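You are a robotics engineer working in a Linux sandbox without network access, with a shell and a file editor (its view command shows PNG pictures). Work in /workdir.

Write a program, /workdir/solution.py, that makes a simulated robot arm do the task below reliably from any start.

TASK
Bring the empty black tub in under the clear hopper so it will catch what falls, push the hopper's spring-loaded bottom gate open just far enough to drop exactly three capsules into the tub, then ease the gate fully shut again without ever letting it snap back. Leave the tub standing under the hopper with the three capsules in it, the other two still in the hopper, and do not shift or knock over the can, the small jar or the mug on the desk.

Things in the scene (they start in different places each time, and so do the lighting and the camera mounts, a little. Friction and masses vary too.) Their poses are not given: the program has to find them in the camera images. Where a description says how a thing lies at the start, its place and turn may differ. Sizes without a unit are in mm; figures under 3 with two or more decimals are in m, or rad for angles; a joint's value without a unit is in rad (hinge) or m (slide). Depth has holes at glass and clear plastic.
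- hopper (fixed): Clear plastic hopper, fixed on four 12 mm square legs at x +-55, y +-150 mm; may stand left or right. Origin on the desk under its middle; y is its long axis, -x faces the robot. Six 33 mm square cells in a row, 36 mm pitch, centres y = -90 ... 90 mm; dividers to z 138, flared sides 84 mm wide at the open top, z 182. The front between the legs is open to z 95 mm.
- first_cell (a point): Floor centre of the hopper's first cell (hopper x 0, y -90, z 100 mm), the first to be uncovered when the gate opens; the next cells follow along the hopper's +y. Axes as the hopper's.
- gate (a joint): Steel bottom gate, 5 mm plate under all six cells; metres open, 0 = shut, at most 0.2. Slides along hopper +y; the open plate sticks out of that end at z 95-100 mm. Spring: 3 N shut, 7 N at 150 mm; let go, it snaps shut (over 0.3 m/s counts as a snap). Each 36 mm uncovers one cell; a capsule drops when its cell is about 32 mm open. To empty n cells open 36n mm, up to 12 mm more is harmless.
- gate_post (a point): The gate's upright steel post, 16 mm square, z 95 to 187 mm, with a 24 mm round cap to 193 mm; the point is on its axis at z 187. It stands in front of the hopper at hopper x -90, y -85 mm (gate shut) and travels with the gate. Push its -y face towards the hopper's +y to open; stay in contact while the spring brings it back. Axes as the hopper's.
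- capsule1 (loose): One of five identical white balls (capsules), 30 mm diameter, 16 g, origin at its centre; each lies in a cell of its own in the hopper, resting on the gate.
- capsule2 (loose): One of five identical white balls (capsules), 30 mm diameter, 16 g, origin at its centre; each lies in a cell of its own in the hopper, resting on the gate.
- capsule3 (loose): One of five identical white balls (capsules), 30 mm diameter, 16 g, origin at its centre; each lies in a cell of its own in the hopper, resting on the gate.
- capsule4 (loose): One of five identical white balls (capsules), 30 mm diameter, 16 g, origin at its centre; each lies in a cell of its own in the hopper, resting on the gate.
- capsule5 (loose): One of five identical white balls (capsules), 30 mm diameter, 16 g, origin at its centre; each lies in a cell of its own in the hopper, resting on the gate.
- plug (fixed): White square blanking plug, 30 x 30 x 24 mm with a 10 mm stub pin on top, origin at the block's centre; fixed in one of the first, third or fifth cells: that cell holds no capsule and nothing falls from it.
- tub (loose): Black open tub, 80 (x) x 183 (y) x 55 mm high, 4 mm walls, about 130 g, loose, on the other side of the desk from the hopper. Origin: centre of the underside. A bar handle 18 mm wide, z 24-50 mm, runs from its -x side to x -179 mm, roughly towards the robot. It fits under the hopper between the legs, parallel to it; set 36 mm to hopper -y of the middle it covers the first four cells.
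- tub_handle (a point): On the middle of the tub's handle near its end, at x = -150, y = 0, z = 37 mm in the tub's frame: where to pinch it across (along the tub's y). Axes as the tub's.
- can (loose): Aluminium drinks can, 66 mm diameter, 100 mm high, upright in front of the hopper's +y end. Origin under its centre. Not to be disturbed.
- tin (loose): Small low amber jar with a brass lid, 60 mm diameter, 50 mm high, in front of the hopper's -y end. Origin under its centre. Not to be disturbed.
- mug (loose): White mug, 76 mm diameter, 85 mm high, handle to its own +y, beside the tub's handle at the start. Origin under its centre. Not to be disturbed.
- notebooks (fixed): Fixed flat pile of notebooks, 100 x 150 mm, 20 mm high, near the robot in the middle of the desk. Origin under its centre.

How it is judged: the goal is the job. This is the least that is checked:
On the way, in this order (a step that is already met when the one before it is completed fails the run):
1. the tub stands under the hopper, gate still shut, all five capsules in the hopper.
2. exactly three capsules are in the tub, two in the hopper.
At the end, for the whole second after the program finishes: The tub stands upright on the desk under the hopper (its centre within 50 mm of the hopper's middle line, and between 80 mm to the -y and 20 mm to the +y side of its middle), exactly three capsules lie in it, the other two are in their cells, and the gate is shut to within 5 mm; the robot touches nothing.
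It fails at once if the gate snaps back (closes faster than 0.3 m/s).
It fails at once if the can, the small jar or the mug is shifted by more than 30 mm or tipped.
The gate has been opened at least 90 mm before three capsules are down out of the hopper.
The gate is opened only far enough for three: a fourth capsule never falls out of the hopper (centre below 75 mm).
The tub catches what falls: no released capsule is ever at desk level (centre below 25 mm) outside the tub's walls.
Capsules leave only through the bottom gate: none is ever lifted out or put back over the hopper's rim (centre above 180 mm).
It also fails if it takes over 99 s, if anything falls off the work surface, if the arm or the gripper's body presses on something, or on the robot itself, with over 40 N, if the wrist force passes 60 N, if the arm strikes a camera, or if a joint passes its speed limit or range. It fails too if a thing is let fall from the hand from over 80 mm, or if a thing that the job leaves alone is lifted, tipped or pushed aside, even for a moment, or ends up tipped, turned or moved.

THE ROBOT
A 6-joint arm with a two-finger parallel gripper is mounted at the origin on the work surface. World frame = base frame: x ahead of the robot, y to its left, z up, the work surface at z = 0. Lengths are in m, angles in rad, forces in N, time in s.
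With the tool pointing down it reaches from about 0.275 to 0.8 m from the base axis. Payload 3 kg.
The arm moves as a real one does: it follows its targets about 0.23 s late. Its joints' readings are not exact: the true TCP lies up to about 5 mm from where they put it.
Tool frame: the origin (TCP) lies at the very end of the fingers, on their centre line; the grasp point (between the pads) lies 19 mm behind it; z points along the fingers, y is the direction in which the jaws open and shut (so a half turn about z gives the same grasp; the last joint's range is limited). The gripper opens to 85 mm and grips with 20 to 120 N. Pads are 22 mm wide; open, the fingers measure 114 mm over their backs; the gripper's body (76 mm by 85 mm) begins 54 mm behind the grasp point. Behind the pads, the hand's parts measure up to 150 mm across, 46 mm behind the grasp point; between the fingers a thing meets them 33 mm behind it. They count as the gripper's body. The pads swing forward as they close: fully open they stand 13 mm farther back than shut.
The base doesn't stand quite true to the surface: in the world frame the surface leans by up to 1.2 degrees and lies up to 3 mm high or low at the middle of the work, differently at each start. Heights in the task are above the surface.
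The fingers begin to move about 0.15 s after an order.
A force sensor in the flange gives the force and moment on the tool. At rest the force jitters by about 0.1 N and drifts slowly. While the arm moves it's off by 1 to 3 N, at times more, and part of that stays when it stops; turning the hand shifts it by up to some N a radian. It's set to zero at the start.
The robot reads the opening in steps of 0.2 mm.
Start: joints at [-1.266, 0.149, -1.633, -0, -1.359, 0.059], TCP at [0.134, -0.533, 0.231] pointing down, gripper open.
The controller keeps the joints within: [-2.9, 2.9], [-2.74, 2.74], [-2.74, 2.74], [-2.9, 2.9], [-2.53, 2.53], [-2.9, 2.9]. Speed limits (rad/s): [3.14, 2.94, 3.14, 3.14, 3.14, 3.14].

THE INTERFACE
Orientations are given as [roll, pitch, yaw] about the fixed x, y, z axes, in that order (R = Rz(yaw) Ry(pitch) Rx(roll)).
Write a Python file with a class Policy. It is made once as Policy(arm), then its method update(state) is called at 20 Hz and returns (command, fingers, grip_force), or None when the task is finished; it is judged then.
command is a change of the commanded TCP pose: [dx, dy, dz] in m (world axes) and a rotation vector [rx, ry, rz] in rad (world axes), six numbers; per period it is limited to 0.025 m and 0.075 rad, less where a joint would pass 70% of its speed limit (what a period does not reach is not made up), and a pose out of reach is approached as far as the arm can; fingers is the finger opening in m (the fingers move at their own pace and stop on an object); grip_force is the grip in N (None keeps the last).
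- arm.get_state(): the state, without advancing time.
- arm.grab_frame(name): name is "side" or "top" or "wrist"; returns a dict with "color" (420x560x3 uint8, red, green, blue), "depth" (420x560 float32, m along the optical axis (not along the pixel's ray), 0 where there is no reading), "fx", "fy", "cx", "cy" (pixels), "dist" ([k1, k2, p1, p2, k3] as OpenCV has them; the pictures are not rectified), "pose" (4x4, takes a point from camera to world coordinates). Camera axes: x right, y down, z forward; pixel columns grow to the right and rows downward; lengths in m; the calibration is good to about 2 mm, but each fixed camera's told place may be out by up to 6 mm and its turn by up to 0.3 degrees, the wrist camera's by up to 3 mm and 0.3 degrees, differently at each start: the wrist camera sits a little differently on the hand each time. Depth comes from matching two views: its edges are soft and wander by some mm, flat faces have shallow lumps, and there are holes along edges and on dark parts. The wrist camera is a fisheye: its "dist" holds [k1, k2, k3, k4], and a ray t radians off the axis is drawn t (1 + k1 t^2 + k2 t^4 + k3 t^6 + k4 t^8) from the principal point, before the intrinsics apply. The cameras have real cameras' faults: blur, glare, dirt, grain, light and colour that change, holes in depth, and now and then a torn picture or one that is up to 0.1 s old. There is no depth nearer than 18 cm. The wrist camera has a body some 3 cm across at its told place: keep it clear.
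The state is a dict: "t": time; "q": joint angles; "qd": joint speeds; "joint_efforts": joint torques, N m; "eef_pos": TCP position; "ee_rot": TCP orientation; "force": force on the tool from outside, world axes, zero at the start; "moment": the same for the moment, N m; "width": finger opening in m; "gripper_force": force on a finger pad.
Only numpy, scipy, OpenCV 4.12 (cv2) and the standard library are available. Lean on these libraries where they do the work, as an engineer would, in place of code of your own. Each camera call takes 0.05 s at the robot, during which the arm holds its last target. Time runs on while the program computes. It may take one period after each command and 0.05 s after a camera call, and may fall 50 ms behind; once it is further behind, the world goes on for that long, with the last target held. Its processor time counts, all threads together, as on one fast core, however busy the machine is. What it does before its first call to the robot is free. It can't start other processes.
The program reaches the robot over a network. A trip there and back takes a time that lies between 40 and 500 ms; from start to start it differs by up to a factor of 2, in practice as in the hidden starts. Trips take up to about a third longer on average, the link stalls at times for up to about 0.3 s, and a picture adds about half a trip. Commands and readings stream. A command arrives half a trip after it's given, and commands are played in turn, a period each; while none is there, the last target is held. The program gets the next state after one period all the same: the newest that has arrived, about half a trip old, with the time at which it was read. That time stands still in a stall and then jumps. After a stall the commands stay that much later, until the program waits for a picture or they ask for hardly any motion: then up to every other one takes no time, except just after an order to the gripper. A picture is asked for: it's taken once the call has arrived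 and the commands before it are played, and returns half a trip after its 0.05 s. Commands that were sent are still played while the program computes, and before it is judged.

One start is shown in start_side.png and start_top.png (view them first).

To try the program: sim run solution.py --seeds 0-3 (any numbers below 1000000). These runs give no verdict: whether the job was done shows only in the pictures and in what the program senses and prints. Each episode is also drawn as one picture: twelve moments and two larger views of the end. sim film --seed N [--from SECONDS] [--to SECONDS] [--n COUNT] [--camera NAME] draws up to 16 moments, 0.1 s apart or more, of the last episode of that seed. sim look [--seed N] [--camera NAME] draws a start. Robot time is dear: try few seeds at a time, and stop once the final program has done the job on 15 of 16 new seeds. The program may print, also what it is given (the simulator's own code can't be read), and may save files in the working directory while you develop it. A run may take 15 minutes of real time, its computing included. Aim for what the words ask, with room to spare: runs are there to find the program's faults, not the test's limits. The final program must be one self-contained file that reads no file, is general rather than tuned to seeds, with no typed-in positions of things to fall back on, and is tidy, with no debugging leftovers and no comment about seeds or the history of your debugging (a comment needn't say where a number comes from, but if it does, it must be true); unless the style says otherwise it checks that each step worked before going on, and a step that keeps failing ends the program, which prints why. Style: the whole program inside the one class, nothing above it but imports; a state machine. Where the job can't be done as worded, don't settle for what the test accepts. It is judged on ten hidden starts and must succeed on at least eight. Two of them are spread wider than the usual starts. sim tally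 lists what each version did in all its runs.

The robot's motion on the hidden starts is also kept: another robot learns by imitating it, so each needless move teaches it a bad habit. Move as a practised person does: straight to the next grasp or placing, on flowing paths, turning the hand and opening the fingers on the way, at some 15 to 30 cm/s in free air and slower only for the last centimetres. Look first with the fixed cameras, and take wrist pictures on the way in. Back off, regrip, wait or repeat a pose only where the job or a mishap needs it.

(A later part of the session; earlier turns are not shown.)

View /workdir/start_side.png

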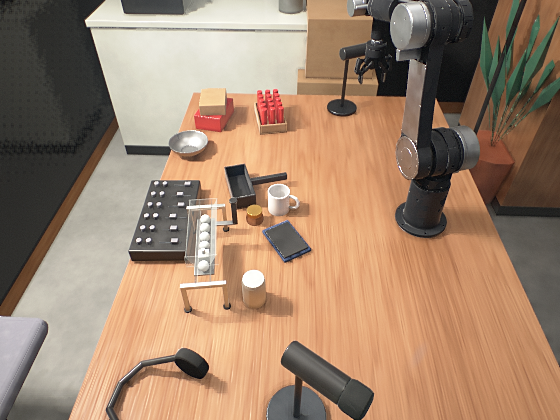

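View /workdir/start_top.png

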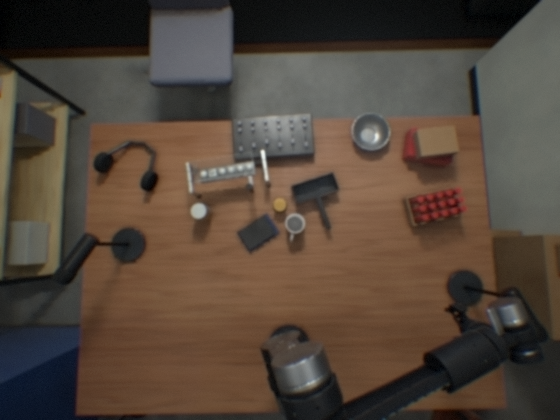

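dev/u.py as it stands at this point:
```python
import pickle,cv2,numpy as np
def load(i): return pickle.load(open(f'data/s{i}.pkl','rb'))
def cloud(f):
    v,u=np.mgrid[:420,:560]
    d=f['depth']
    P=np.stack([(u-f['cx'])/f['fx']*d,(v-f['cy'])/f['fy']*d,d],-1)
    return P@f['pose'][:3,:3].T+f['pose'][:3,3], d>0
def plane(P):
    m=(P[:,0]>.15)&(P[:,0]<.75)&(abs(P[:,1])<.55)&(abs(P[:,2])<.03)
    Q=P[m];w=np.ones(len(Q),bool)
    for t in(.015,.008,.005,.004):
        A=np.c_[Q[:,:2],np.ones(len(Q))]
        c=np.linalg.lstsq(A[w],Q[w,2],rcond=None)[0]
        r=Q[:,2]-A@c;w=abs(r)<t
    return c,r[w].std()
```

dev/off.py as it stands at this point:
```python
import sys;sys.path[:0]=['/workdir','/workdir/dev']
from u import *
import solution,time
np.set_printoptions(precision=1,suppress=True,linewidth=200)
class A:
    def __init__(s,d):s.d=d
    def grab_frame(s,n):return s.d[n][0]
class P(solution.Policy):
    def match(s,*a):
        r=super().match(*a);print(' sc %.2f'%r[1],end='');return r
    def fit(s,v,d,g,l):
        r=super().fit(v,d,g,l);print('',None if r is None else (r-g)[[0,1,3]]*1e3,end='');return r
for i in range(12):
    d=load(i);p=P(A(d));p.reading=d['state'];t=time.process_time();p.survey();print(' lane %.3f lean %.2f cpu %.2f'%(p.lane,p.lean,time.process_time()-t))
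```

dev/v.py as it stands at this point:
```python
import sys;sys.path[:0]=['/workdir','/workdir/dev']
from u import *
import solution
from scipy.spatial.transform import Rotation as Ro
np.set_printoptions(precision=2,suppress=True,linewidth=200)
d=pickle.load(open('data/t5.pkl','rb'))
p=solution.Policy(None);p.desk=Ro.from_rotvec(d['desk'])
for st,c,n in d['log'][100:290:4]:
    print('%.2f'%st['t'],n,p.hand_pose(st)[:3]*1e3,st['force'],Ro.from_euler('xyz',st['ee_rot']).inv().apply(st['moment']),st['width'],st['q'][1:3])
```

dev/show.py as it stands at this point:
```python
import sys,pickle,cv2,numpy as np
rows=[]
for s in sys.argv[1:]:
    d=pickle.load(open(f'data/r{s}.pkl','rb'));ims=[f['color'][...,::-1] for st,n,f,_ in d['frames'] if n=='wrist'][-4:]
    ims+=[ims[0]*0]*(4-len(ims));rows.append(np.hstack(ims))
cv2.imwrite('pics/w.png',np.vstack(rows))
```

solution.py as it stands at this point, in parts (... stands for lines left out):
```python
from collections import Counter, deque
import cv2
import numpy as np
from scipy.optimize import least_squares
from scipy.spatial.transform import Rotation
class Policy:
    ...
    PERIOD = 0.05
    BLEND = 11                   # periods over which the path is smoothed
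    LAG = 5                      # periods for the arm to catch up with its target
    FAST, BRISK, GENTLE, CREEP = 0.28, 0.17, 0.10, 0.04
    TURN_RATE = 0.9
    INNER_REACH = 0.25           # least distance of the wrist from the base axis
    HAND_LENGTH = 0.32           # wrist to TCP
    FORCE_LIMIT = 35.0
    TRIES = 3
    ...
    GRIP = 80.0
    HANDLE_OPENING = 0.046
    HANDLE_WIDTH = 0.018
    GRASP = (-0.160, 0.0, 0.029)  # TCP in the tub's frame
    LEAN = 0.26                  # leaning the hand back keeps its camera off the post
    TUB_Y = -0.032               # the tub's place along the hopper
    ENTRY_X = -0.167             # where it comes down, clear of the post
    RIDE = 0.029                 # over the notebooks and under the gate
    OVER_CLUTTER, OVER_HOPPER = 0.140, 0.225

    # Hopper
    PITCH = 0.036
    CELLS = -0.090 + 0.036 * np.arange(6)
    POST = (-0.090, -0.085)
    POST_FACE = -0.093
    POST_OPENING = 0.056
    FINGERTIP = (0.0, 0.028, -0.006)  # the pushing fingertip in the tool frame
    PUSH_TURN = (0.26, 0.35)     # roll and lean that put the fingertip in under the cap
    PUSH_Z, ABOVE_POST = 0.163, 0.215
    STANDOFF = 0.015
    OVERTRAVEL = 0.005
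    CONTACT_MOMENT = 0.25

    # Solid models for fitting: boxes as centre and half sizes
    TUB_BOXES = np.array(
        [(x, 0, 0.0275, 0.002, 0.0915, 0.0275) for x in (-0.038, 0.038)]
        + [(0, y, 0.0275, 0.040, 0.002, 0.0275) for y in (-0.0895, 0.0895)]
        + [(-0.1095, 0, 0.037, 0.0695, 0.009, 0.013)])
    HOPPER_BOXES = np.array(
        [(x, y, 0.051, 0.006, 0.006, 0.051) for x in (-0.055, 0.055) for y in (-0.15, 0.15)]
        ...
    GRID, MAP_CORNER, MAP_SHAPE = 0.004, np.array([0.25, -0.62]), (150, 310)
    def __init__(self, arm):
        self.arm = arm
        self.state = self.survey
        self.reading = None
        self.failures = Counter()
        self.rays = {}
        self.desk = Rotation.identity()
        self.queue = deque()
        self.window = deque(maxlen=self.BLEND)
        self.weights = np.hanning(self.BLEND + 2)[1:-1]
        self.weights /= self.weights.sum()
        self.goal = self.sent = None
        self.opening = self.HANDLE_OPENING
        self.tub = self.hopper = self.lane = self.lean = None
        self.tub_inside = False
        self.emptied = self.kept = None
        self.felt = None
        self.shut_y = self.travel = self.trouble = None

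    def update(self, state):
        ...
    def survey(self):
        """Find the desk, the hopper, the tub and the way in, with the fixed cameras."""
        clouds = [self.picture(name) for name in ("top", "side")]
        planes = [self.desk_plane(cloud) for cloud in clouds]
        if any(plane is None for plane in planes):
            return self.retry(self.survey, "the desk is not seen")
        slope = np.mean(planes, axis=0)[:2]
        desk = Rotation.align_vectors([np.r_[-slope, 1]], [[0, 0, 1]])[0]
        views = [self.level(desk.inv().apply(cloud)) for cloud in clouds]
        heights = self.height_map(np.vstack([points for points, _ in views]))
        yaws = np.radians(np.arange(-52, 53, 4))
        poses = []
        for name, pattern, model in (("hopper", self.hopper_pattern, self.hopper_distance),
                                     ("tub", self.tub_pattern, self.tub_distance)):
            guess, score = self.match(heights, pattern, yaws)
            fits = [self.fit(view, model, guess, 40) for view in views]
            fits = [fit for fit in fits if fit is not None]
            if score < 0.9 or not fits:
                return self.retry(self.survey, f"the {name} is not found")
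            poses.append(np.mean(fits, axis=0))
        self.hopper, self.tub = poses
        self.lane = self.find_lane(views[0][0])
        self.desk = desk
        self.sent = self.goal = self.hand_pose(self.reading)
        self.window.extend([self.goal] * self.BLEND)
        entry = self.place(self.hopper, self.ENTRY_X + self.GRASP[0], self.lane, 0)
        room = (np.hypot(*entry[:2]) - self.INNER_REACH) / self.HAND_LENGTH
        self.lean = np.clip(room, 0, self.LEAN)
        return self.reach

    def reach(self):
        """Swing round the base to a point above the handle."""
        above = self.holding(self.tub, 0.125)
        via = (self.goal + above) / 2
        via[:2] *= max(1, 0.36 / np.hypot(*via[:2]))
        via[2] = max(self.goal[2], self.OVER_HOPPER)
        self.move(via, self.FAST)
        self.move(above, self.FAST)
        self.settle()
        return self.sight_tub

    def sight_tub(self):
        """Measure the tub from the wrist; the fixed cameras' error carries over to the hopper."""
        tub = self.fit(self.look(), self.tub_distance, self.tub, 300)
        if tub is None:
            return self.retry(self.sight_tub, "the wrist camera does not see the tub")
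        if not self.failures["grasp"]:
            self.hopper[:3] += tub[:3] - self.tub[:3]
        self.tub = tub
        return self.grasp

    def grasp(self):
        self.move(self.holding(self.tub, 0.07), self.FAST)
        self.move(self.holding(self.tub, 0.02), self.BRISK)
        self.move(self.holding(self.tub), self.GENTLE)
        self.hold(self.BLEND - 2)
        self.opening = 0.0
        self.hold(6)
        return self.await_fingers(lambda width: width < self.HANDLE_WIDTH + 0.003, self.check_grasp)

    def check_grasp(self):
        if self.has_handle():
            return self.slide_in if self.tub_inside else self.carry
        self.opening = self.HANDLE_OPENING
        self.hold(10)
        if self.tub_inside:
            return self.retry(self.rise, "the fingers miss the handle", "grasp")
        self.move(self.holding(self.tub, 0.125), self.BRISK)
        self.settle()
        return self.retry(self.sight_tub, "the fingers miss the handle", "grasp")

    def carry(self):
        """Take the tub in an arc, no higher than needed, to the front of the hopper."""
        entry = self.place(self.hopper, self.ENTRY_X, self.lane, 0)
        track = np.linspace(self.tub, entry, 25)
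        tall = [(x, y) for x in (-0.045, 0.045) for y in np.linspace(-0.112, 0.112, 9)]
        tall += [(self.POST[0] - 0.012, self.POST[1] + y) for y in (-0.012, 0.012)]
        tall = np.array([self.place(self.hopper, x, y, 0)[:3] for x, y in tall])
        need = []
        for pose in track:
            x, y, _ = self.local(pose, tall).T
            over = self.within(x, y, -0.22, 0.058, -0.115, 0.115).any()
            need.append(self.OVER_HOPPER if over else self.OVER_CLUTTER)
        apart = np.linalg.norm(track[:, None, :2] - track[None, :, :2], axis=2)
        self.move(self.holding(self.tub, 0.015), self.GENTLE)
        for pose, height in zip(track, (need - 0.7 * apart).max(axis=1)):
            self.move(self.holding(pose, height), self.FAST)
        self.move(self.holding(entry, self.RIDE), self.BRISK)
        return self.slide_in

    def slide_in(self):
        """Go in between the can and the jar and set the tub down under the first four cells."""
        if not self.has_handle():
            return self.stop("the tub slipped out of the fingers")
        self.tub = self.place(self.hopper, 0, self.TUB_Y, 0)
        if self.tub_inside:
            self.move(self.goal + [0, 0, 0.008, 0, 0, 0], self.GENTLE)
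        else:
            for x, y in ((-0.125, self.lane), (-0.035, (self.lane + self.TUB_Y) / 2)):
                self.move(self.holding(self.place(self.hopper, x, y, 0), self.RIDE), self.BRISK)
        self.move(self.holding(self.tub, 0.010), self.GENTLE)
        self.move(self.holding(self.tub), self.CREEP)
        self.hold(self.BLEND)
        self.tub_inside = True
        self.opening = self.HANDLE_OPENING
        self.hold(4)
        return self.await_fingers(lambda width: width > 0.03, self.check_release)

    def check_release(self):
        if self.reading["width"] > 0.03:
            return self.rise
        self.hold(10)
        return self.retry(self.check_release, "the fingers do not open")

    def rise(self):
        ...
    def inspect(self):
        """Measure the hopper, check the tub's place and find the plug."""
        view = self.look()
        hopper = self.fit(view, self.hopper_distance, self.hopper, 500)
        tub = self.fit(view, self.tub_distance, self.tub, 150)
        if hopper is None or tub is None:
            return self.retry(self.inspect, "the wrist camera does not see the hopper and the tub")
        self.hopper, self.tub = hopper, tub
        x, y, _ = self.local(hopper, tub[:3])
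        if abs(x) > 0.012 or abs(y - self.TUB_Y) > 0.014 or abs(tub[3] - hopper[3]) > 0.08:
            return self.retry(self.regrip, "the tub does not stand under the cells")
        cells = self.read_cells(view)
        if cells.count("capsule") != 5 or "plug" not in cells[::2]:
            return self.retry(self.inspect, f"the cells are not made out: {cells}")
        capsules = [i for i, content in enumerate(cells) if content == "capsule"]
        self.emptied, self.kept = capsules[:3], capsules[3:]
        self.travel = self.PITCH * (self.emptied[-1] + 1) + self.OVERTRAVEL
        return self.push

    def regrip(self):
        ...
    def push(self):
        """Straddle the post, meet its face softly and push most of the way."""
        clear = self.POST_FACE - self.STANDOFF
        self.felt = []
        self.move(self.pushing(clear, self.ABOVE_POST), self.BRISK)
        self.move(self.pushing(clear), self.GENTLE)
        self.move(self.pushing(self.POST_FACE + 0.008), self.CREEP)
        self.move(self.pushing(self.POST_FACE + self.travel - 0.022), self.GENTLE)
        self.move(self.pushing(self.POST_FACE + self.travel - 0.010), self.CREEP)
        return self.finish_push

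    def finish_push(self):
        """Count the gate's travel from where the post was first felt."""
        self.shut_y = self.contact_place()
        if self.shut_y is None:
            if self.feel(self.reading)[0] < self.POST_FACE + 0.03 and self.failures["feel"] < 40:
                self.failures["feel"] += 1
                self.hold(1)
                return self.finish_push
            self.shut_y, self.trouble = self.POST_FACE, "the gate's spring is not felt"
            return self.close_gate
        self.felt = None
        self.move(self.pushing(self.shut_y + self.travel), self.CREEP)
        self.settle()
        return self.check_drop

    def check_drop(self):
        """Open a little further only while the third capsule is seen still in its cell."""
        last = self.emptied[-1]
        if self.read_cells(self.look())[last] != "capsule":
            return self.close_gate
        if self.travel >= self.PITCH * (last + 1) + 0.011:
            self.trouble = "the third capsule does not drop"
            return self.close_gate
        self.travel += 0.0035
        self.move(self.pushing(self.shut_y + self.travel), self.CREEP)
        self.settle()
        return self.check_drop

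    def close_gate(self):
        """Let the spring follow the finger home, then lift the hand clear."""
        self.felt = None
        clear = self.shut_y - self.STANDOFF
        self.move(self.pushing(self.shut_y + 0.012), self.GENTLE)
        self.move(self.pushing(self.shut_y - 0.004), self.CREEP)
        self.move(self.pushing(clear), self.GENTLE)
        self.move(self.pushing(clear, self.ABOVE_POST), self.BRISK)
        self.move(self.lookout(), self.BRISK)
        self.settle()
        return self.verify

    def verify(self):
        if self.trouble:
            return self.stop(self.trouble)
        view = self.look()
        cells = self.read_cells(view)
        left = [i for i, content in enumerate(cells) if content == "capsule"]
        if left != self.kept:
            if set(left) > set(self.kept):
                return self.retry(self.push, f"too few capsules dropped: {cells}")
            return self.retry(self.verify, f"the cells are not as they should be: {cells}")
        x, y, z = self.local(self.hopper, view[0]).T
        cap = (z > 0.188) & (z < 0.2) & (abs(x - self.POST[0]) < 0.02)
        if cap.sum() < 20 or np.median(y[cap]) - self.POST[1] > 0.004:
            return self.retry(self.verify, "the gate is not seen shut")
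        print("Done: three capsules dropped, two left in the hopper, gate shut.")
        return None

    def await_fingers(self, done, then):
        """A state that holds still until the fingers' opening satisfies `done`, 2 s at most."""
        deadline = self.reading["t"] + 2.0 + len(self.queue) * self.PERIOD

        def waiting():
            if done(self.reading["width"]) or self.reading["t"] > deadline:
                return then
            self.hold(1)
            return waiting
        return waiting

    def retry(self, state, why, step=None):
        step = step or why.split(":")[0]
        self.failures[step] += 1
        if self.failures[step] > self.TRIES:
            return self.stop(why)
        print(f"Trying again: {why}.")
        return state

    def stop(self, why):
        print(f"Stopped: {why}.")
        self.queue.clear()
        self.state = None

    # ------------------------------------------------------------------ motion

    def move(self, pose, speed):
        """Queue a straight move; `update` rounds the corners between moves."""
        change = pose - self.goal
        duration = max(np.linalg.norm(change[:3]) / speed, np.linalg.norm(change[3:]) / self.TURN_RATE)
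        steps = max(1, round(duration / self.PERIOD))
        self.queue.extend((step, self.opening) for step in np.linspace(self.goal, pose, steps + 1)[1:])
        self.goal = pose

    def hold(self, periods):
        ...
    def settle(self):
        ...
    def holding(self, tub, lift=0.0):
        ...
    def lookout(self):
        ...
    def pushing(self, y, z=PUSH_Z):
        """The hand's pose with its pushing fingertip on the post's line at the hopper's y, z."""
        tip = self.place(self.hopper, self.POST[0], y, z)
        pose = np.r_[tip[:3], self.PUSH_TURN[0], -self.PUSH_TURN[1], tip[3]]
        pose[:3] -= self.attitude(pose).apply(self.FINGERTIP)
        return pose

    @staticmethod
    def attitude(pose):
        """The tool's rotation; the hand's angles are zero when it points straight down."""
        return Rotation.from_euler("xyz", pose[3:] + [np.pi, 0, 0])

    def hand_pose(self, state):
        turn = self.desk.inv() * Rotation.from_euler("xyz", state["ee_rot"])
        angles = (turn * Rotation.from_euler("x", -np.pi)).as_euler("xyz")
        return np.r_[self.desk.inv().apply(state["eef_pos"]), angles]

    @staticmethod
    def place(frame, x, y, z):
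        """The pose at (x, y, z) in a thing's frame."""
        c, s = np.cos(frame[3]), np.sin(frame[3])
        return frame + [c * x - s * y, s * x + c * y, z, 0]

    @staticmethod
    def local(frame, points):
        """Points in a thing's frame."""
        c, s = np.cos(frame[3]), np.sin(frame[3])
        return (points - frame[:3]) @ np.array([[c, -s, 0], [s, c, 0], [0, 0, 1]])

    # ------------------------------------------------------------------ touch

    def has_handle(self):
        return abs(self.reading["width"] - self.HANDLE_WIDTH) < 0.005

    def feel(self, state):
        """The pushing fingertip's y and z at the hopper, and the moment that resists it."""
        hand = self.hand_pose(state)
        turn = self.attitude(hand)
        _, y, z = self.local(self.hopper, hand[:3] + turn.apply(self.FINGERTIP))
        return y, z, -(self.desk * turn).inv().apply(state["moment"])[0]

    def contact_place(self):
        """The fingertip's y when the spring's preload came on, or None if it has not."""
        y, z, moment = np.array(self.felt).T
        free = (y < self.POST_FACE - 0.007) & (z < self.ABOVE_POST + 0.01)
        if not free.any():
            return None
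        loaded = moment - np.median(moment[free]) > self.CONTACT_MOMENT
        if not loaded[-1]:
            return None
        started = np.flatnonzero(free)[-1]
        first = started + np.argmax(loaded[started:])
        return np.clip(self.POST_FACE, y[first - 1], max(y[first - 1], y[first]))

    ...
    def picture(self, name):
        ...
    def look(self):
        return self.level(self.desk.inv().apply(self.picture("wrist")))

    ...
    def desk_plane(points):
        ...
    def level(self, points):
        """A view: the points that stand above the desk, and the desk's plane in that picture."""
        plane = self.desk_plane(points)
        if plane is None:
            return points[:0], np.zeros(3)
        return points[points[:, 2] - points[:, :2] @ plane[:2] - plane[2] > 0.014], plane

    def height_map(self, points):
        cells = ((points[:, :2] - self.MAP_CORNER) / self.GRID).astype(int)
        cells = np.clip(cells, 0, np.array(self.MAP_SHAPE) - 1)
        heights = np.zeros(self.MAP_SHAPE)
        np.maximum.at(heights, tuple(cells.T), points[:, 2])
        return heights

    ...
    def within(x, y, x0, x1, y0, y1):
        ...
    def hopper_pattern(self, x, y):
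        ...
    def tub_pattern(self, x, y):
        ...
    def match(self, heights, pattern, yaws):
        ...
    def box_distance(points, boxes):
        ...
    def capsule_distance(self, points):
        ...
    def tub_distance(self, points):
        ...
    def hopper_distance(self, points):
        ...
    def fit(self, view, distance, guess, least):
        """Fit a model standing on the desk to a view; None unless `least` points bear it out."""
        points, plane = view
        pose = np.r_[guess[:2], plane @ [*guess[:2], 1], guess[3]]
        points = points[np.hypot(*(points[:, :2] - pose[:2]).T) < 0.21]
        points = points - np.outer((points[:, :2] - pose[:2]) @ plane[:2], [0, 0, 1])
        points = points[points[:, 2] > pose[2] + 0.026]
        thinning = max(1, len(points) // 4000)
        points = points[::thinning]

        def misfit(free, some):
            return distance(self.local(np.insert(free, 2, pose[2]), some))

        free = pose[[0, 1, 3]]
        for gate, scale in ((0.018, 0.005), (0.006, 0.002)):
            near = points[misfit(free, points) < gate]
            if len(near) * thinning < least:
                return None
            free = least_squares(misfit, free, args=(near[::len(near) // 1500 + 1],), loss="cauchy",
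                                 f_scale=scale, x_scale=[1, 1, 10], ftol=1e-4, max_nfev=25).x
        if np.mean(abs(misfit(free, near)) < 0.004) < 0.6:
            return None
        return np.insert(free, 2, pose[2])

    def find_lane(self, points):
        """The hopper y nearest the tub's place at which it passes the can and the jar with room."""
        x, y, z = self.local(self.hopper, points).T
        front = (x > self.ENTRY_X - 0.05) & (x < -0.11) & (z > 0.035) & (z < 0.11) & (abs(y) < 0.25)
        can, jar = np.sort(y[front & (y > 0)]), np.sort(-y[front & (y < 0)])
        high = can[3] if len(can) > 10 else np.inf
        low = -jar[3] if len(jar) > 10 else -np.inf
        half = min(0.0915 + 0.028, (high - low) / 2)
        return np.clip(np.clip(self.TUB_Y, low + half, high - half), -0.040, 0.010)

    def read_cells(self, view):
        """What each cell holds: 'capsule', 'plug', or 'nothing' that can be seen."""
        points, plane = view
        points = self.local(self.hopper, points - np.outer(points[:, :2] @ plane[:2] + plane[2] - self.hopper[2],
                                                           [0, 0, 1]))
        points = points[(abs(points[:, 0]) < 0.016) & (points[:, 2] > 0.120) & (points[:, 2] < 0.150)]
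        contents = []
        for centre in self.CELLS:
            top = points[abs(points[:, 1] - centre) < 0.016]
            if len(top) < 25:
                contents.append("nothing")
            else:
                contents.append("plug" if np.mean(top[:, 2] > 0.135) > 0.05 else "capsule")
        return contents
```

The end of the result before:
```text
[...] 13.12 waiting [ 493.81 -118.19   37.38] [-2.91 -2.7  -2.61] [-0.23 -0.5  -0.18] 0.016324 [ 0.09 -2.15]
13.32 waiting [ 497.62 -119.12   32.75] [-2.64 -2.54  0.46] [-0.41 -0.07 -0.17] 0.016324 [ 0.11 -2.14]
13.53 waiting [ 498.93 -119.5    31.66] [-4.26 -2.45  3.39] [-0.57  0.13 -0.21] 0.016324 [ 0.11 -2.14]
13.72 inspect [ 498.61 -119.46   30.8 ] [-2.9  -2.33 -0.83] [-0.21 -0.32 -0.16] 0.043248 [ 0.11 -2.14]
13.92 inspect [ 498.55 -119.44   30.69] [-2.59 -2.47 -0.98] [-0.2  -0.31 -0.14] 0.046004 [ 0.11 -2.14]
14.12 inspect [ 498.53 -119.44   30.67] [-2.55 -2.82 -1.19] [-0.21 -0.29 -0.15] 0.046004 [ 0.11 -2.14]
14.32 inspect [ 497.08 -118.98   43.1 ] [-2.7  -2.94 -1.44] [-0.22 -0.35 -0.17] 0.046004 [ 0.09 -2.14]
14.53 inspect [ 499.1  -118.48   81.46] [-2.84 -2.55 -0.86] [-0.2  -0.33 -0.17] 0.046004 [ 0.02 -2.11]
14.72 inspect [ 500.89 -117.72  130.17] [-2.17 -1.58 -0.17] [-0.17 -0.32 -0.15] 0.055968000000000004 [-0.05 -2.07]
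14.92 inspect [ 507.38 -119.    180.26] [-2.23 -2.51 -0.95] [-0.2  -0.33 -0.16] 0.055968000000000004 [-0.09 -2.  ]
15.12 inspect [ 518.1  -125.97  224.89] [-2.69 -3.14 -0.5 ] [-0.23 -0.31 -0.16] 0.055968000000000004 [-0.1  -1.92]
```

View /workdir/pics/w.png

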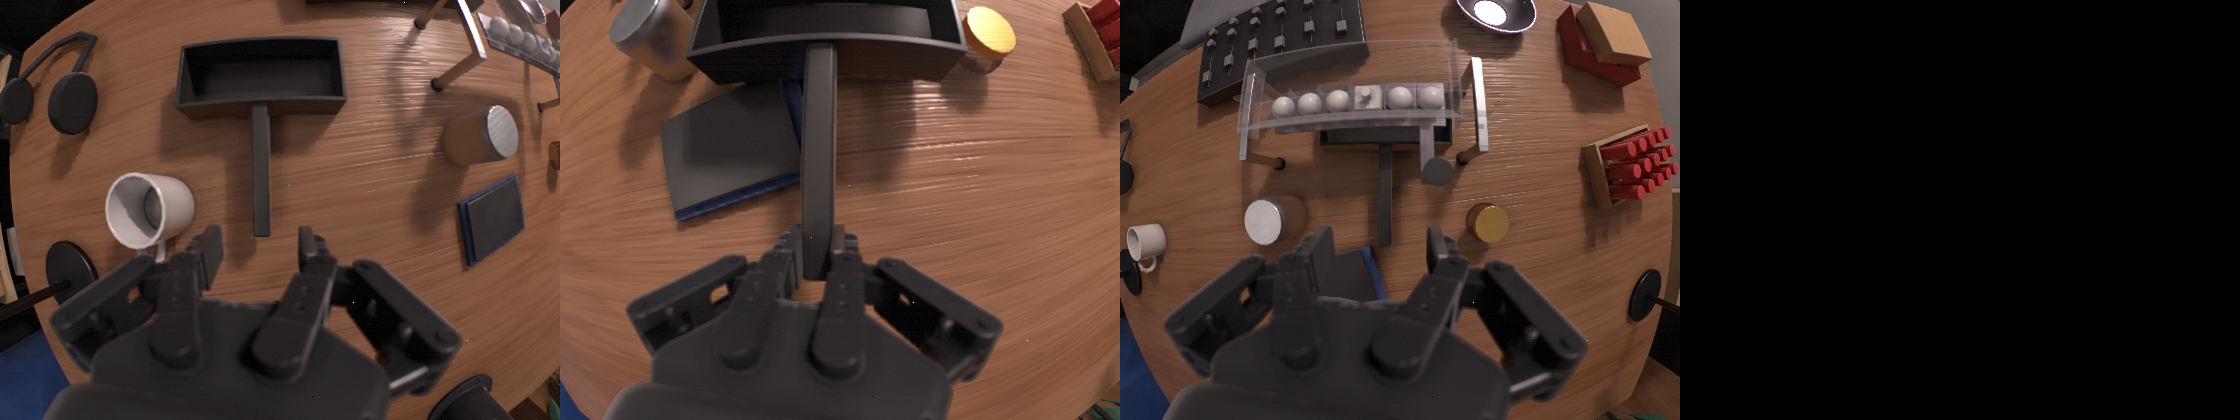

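```bash
cd /workdir; cat > dev/ed.py <<'E'
import re
s=open('solution.py').read()
def R(a,b):
    global s
    assert s.count(a)==1,(s.count(a),a); s=s.replace(a,b)
def between(a,b,new):
    global s
    i=s.index(a);j=s.index(b,i);s=s[:i]+new+s[j:]
R("RIDE = 0.029 ","RIDE = 0.033 ")
R("0.140, 0.225","0.150, 0.235")
R("CONTACT_MOMENT = 0.25","CONTACT_MOMENT = 0.3")
R("    OVERTRAVEL = 0.005\n","    OVERTRAVEL, MOST_OVERTRAVEL = 0.005, 0.011  # past the last cell to be emptied\n")
R("self.shut_y = self.travel = self.trouble = None","self.shut_y = self.travel = None")
R("np.arange(-52, 53, 4)","np.arange(-60, 61, 4)")
R("self.sent = self.goal = self.hand_pose(self.reading)\n        self.window.extend([self.goal] * self.BLEND)\n","self.start_from(self.hand_pose(self.reading))\n")
R("""        via[2] = max(self.goal[2], self.OVER_HOPPER)
        self.move(via, self.FAST)
        self.move(above, self.FAST)
""","""        via[2] = self.goal[2]
        self.move([via, above], self.FAST)
""")
R("return self.await_fingers(lambda width: width < self.HANDLE_WIDTH + 0.003, self.check_grasp)",
  'return self.wait_until(lambda: self.reading["width"] < self.HANDLE_WIDTH + 0.002, self.check_grasp)')
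R("""        for pose, height in zip(track, (need - 0.7 * apart).max(axis=1)):
            self.move(self.holding(pose, height), self.FAST)
""","""        lifts = (need - 0.6 * apart).max(axis=1)
        self.move([self.holding(pose, lift) for pose, lift in zip(track, lifts)], self.FAST)
""")
R("""            for x, y in ((-0.125, self.lane), (-0.035, (self.lane + self.TUB_Y) / 2)):
                self.move(self.holding(self.place(self.hopper, x, y, 0), self.RIDE), self.BRISK)
""","""            way = [(-0.125, self.lane), (-0.035, (self.lane + self.TUB_Y) / 2)]
            self.move([self.holding(self.place(self.hopper, x, y, 0), self.RIDE) for x, y in way], self.BRISK)
""")
R("return self.await_fingers(lambda width: width > 0.03, self.check_release)","return self.wait_until(self.has_let_go, self.check_release)")
R("""        if self.reading["width"] > 0.03:
            return self.rise
        self.hold(10)
        return self.retry(self.check_release, "the fingers do not open")
""","""        if self.has_let_go():
            return self.rise
        return self.retry(self.wait_until(self.has_let_go, self.check_release), "the fingers do not open")
""")
R("        self.travel = self.PITCH * (self.emptied[-1] + 1) + self.OVERTRAVEL\n","")
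R("        self.felt = []\n","        self.felt = []\n        self.travel = self.PITCH * (self.emptied[-1] + 1) + self.OVERTRAVEL\n")
between("        return self.finish_push\n","    def close_gate",'''        return self.wait_until(lambda: self.contact_place() is not None, self.finish_push)

    def finish_push(self):
        """Count the gate's travel from where the post was first felt."""
        self.shut_y, self.felt = self.contact_place(), None
        if self.shut_y is None:
            print("The gate's spring is not felt; backing off.")
            self.shut_y = self.POST_FACE
            return self.close_gate
        return self.open_gate

    def open_gate(self):
        self.move(self.pushing(self.shut_y + self.travel), self.CREEP)
        self.settle()
        return self.check_drop

    def check_drop(self):
        """Open a little further only while the third capsule is seen still in its cell."""
        last = self.emptied[-1]
        most = self.PITCH * (last + 1) + self.MOST_OVERTRAVEL
        if self.read_cells(self.look())[last] == "capsule" and self.travel < most:
            self.travel = min(self.travel + 0.004, most)
            return self.open_gate
        return self.close_gate

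''')
R('''        self.felt = None
        clear = self.shut_y''','''        clear = self.shut_y''')
between("    def verify(self)","    def retry",'''    def verify(self):
        """Check that the gate is shut and that just the two capsules are left."""
        view = self.look()
        hopper = self.fit(view, self.hopper_distance, self.hopper, 300)
        if hopper is None:
            return self.retry(self.verify, "the wrist camera does not see the hopper")
        self.hopper = hopper
        x, y, z = self.local(hopper, view[0]).T
        cap = (z > 0.186) & (z < 0.2) & (abs(x - self.POST[0]) < 0.02)
        if cap.sum() < 20 or np.median(y[cap]) - self.POST[1] > 0.004:
            return self.retry(self.verify, "the gate is not seen shut")
        left = [i for i, content in enumerate(self.read_cells(view)) if content == "capsule"]
        if set(left) > set(self.kept):
            return self.retry(self.push, "too few capsules have dropped")
        if left != self.kept:
            return self.retry(self.verify, "the two capsules that should stay are not seen")
        print("Done: three capsules dropped, two left in the hopper, gate shut.")
        return None

    def wait_until(self, done, then):
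        """A state that holds still after the queued motion until `done()`, for 2 s at most."""
        deadline = self.reading["t"] + len(self.queue) * self.PERIOD + 2.0

        def waiting():
            if done() or self.reading["t"] > deadline:
                return then
            self.hold(1)
            return waiting
        return waiting

''')
between("    def retry","    def stop",'''    def retry(self, state, why):
        self.failures[why] += 1
        if self.failures[why] > self.TRIES:
            return self.stop(why)
        print(f"Trying again: {why}.")
        return state

''')
R('''f"the cells are not made out: {cells}"''','"five capsules and the plug are not made out"')
R('''        if not self.failures["grasp"]:
            self.hopper[:3] += tub[:3] - self.tub[:3]
''','''        if not self.registered:
            self.hopper[:3] += tub[:3] - self.tub[:3]
            self.registered = True
''')
R("self.tub_inside = False","self.registered = self.tub_inside = False")
s=s.replace('"the fingers miss the handle", "grasp")','"the fingers miss the handle")')
between("    def move(self","    def hold(",'''    def start_from(self, pose):
        self.sent = self.goal = pose
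        self.window.extend([pose] * self.BLEND)

    def move(self, poses, speed):
        """Queue straight moves through one pose or several; `update` rounds the corners."""
        path = np.vstack([self.goal, poses])
        legs = np.diff(path, axis=0)
        times = np.r_[0, np.cumsum(np.maximum(np.linalg.norm(legs[:, :3], axis=1) / speed,
                                              np.linalg.norm(legs[:, 3:], axis=1) / self.TURN_RATE))]
        ticks = np.linspace(0, times[-1], max(1, round(times[-1] / self.PERIOD)) + 1)[1:]
        steps = np.transpose([np.interp(ticks, times, axis) for axis in path.T])
        self.queue.extend((step, self.opening) for step in steps)
        self.goal = path[-1]

''')
R('''    def feel(self''','''    def has_let_go(self):
        return self.reading["width"] > self.HANDLE_WIDTH + 0.01

    def feel(self''')
between("        started = np.flat","    # ---",'''        last_free = np.flatnonzero(~loaded)[-1]
        seen = self.POST_FACE
        return np.clip(np.clip(seen, *sorted(y[last_free:last_free + 2])), seen - 0.006, seen + 0.006)

''')
R('''        return self.level(self.desk.inv().apply(self.picture("wrist")))
''','''        """A view from the wrist, at rest; motion that the controller has cut short is noted too."""
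        points = self.picture("wrist")
        hand = self.hand_pose(self.arm.get_state())
        if np.linalg.norm(hand[:3] - self.sent[:3]) > 0.008:
            self.start_from(hand)
        return self.level(self.desk.inv().apply(points))
''')
R('''        points = points - np.outer((points[:, :2] - pose[:2]) @ plane[:2], [0, 0, 1])
''','')
R('''        points, plane = view
        pose = np.r_[guess[:2], plane @ [*guess[:2], 1], guess[3]]
''','''        pose = np.r_[guess[:2], view[1] @ [*guess[:2], 1], guess[3]]
        points = self.flatten(view, pose[2])
''')
R('''        points, plane = view
        points = self.local(self.hopper, points - np.outer(points[:, :2] @ plane[:2] + plane[2] - self.hopper[2],
                                                           [0, 0, 1]))
''','''        points = self.local(self.hopper, self.flatten(view, self.hopper[2]))
''')
R("self.local(hopper, view[0]).T","self.local(hopper, self.flatten(view, hopper[2])).T")
R("self.find_lane(views[0][0])","self.find_lane(views[0])")
R("def find_lane(self, points)","def find_lane(self, view)")
R("x, y, z = self.local(self.hopper, points).T\n        front","x, y, z = self.local(self.hopper, self.flatten(view, self.hopper[2])).T\n        front")
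R("np.vstack([points for points, _ in views])","np.vstack([self.flatten(view, 0) for view in views])")
R('''    def height_map''','''    @staticmethod
    def flatten(view, desk_z):
        """A view's points, raised or lowered so that the desk lies level at `desk_z`."""
        points, plane = view
        return points + np.outer(desk_z - points[:, :2] @ plane[:2] - plane[2], [0, 0, 1])

    def height_map''')
open('solution.py','w').write(s)
E
python3 dev/ed.py
python3 - <<'E'
s=open('/workdir/dev/wrap.py').read()
s=s.replace("    def read_cells","""    def fit(s,v,d,g,l):
        r=Base.fit(s,v,d,g,l)
        if l>40:
            P=s.flatten(v,(g if r is None else r)[2]);L=s.local(g if r is None else r,P);L=L[(L[:,2]>.026)&(np.hypot(L[:,0],L[:,1])<.21)];e=d(L)
            print('  fit',d.__name__[:3],r is not None,(e<.006).sum(),'%.2f'%((abs(e)<.004).sum()/max(1,(e<.006).sum())))
        return r
    def read_cells""")
open('/workdir/dev/wrap.py','w').write(s)
E
cat > dev/go.sh <<'E'
cd /workdir
for s in "$@"; do (cat solution.py dev/wrap.py; echo "RUN=$s") > dev/rec.py; sim run dev/rec.py --seeds $s | grep -v '^1 run\|printed:'; mv data/last.pkl data/r$s.pkl; sim tally | grep '^version' | tail -1; done
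E
cat > dev/clear.py <<'E'
import sys;sys.path[:0]=['/workdir','/workdir/dev']
from u import *
import solution,coarse as C
from scipy.spatial.transform import Rotation as Ro
np.set_printoptions(precision=2,suppress=True,linewidth=200)
for s in sys.argv[1:]:
    d=pickle.load(open(f'data/r{s}.pkl','rb'));p=solution.Policy(None);p.desk=Ro.from_rotvec(d['desk'])
    ev={}
    for e in d['ev']: ev.setdefault(e[0],e)
    hop=ev['inspect'][2];tub0=ev['sight_tub'][3];L=d['log']
    T=np.array([l[0]['t'] for l in L]);H=np.array([p.hand_pose(l[0]) for l in L]);W=np.array([l[0]['width'] for l in L])
    held=np.flatnonzero(W<.02)
    g=np.array([(x,y,z) for x in np.linspace(-.04,.04,9) for y in np.linspace(-.0915,.0915,19) for z in np.linspace(0,.055,6) if abs(x)>.039 or abs(y)>.09 or z==0]+[(x,0,.024) for x in np.linspace(-.179,-.04,10)])
    g[:,2]-=(g[:,0]+.16)*.02
    Pw=np.array([p.place(tub0,*q)[:3] for q in g]);h=H[held[0]];Pt=p.attitude(h).inv().apply(Pw-h[:3])
    class A:
        def grab_frame(s,n): return s.f
    p.arm=A();obst=[]
    for st,n,f,_ in d['frames']:
        if st in('sight_tub','inspect'):
            p.arm.f=f;v=p.level(p.desk.inv().apply(p.picture('wrist')));z=(tub0 if st=='sight_tub' else hop)[2];X=p.flatten(v,z)
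            tb=tub0 if st=='sight_tub' else ev['inspect'][3];a=p.local(tb,X);b=p.local(hop,X)
            k=~(p.within(a[:,0],a[:,1],-.195,.1,-.03,.03)|p.within(a[:,0],a[:,1],-.055,.1,-.11,.11))&(np.hypot(a[:,0]+.1,a[:,1])<.28)&~p.within(b[:,0],b[:,1],-.11,.15,-.125,.125)&~p.within(b[:,0],b[:,1],-.075,.15,-.2,.2)
            obst.append(X[k])
    from scipy.spatial import cKDTree as K
    O=np.vstack(obst);O=O[K(O).query(O,8)[0][:,-1]<.004];hi=K(O[O[:,2]-hop[2]>.028]);lo=K(O[O[:,2]-hop[2]<.024])
    body=np.array([(0,0,.141,.045,.112,.041)]);dh=[];do=[];dn=[]
    for i in held:
        X=p.attitude(H[i]).apply(Pt)+H[i,:3];b=p.local(hop,X)
        dh.append(min(p.hopper_distance(b).min(),p.box_distance(b,body).min()));do.append(hi.query(X)[0].min());dn.append(lo.query(X[:-10])[0].min())
    cam=np.array([p.attitude(h).apply([.0707,.0146,-.142])+h[:3] for h in H]);b=p.local(hop,cam);dc=np.minimum(p.hopper_distance(b),p.box_distance(b,body)).min()-.015
    hand=np.array([(x,y*sg,z) for x in(-.019,.019) for sg in(-1,1) for y,z in((.036,0),(.038,-.035),(.055,-.05),(.072,-.065),(.072,-.09))])
    dg=min(hi.query(p.attitude(h).apply(hand)+h[:3])[0].min() for h in H)
    u=np.r_[True,np.diff(T)>.02];V=np.linalg.norm(np.diff(H[u,:3],axis=0),axis=1)/np.diff(T[u]);ty=np.array([p.local(hop,h[:3]) for h in H[u]])
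    m=(T[u][1:]>ev['check_drop'][1]);vy=(np.diff(ty[:,1])/np.diff(T[u]))[m]
    qd=[np.abs(x[3]['qd']).max() for x in d['frames'] if x[1]=='wrist']
    print(s,'tub-hopper %.0f tub-things %.0f tub-books %.0f cam %.0f hand-things %.0f | vmax %.2f close %.2f q3 %.2f'%(min(dh)*1e3,min(do)*1e3,min(dn)*1e3,dc*1e3,dg*1e3,np.percentile(V,99),-vy.min(),min(l[0]['q'][2] for l in L)),'qd@pic',np.array(qd),'qdmax',np.abs([l[0]['qd'] for l in L]).max(0))
E
bash dev/go.sh 4 8 9 11; python3 dev/clear.py 4 8 9 11; python3 dev/show.py 4 8 9 11
```

View /workdir/pics/w.png

```text
seed 4: ran (22.27 s, 0.97 s of it while the program computed)
  peaks (forces smoothed over 0.04 s; joint_speed as a share of its limit): {'wrist_N': 7.57, 'joint_speed': 0.28}
    0.0 survey cpu 0.88 hop [590.1, 230.5, 8.5, -213.4] tub [614.7, -189.0, 8.5, -292.3] lane -0.032 lean 0.26
      fit tub True 7247 0.99
    3.6 sight_tub cpu 0.09 dtub [8.4, 1.8, 4.7, 6.7]
    5.6 check_grasp cpu 0.00 w 0.0163
    9.1 slide_in cpu 0.00 w 0.0163
      fit hop True 6852 0.95
      fit tub True 2285 0.99
      cells pccccc
    13.1 inspect cpu 0.11 dhop [-5.2, 2.3, -1.3] 19.5 tub in hop [3.0, -34.3, -0.1] -21.2 [1, 2, 3]
    16.3 finish_push cpu 0.00 contact-vision -0.5
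      cells nnnncc
    17.3 check_drop cpu 0.02 travel 149.7
      fit hop True 6424 0.97
      cells pnnncc
    Done: three capsules dropped, two left in the hopper, gate shut.
seed 4 drawn, picture: /workdir/pics/film_18_4.png
version 6, dev/rec.py: 1 runs, on seeds 4; peak wrist force 8 N, highest fall 70 mm, largest shift of a thing to be left alone 0 mm
seed 8: ran (22.21 s, 0.99 s of it while the program computed)
  peaks (forces smoothed over 0.04 s; joint_speed as a share of its limit): {'wrist_N': 8.77, 'joint_speed': 0.3}
    0.0 survey cpu 0.91 hop [576.5, 314.0, 6.9, 144.9] tub [627.0, -195.5, 6.8, -184.0] lane -0.032 lean 0.26
      fit tub True 7037 0.98
    3.5 sight_tub cpu 0.08 dtub [2.0, 6.8, 1.0, 1.4]
    5.5 check_grasp cpu 0.00 w 0.0167
    8.9 slide_in cpu 0.00 w 0.0161
      fit hop True 6766 0.95
      fit tub True 2324 0.97
      cells ccpccc
    12.8 inspect cpu 0.11 dhop [-1.1, 2.6, 0.0] 11.3 tub in hop [0.8, -34.0, -0.1] -17.7 [0, 1, 3]
    16.1 finish_push cpu 0.00 contact-vision -1.6
      cells nnnncc
    17.0 check_drop cpu 0.02 travel 148.6
      fit hop True 6308 0.96
      cells nnpncc
    Done: three capsules dropped, two left in the hopper, gate shut.
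seed 8 drawn, picture: /workdir/pics/film_19_8.png
version 7, dev/rec.py: 1 runs, on seeds 8; peak wrist force 9 N, highest fall 60 mm, largest shift of a thing to be left alone 0 mm
seed 9: ran (22.91 s, 1.12 s of it while the program computed)
  peaks (forces smoothed over 0.04 s; joint_speed as a share of its limit): {'wrist_N': 7.98, 'joint_speed': 0.29}
    0.0 survey cpu 0.88 hop [576.1, -215.9, 2.7, 127.8] tub [632.3, 254.0, 2.7, 275.5] lane -0.032 lean 0.26
      fit tub True 7958 0.99
    4.8 sight_tub cpu 0.09 dtub [-1.4, -0.5, 9.3, 20.5]
    6.6 check_grasp cpu 0.00 w 0.0161
    10.4 slide_in cpu 0.00 w 0.0161
      fit hop True 6558 0.96
      fit tub True 2310 0.99
      cells ccccpc
    14.4 inspect cpu 0.13 dhop [0.1, 1.4, 0.4] 30.6 tub in hop [-0.2, -35.3, 0.3] -28.9 [0, 1, 2]
    17.3 finish_push cpu 0.00 contact-vision 0.0
      cells nnncpc
    18.3 check_drop cpu 0.02 travel 112.2
      fit hop True 6357 0.97
      cells nnncpc
    Done: three capsules dropped, two left in the hopper, gate shut.
seed 9 drawn, picture: /workdir/pics/film_20_9.png
version 8, dev/rec.py: 1 runs, on seeds 9; peak wrist force 8 N, highest fall 70 mm, largest shift of a thing to be left alone 0 mm
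seed 11: ran (22.65 s, 0.94 s of it while the program computed)
  peaks (forces smoothed over 0.04 s; joint_speed as a share of its limit): {'wrist_N': 7.98, 'joint_speed': 0.27}
    0.0 survey cpu 0.84 hop [549.9, 288.5, -4.5, -236.5] tub [606.3, -299.6, -4.3, -517.6] lane -0.032 lean 0.26
      fit tub True 7089 0.99
    3.4 sight_tub cpu 0.10 dtub [2.9, 3.0, 1.6, -3.7]
    5.5 check_grasp cpu 0.00 w 0.0163
    9.4 slide_in cpu 0.00 w 0.0163
      fit hop True 6768 0.95
      fit tub True 2226 0.99
      cells pccccc
    13.4 inspect cpu 0.12 dhop [-4.0, 2.8, -1.4] 17.6 tub in hop [2.7, -35.8, -0.1] -15.5 [1, 2, 3]
    16.7 finish_push cpu 0.00 contact-vision 0.0
      cells nnnncc
    17.6 check_drop cpu 0.01 travel 151.0
      fit hop True 6431 0.97
      cells pnnncc
    Done: three capsules dropped, two left in the hopper, gate shut.
seed 11 drawn, picture: /workdir/pics/film_21_11.png
version 9, dev/rec.py: 1 runs, on seeds 11; peak wrist force 8 N, highest fall 63 mm, largest shift of a thing to be left alone 0 mm
4 tub-hopper 10 tub-things 34 tub-books 51 cam 24 hand-things 22 | vmax 0.28 close 0.11 q3 -2.35 qd@pic [0.03 0.04 0.01 0.05] qdmax [0.88 0.49 0.44 0.53 0.72 0.82]
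8 tub-hopper 12 tub-things 31 tub-books 37 cam 25 hand-things 35 | vmax 0.28 close 0.11 q3 -2.49 qd@pic [0.05 0.06 0.01 0.04] qdmax [0.94 0.56 0.43 0.76 0.58 0.95]
9 tub-hopper 14 tub-things 25 tub-books 26 cam 30 hand-things 27 | vmax 0.28 close 0.10 q3 -2.30 qd@pic [0.03 0.04 0.   0.06] qdmax [0.92 0.64 0.53 0.53 0.56 0.84]
11 tub-hopper 7 tub-things 26 tub-books 33 cam 24 hand-things 23 | vmax 0.28 close 0.12 q3 -2.37 qd@pic [0.02 0.03 0.01 0.11] qdmax [0.86 0.54 0.53 0.32 0.8  0.72]
```

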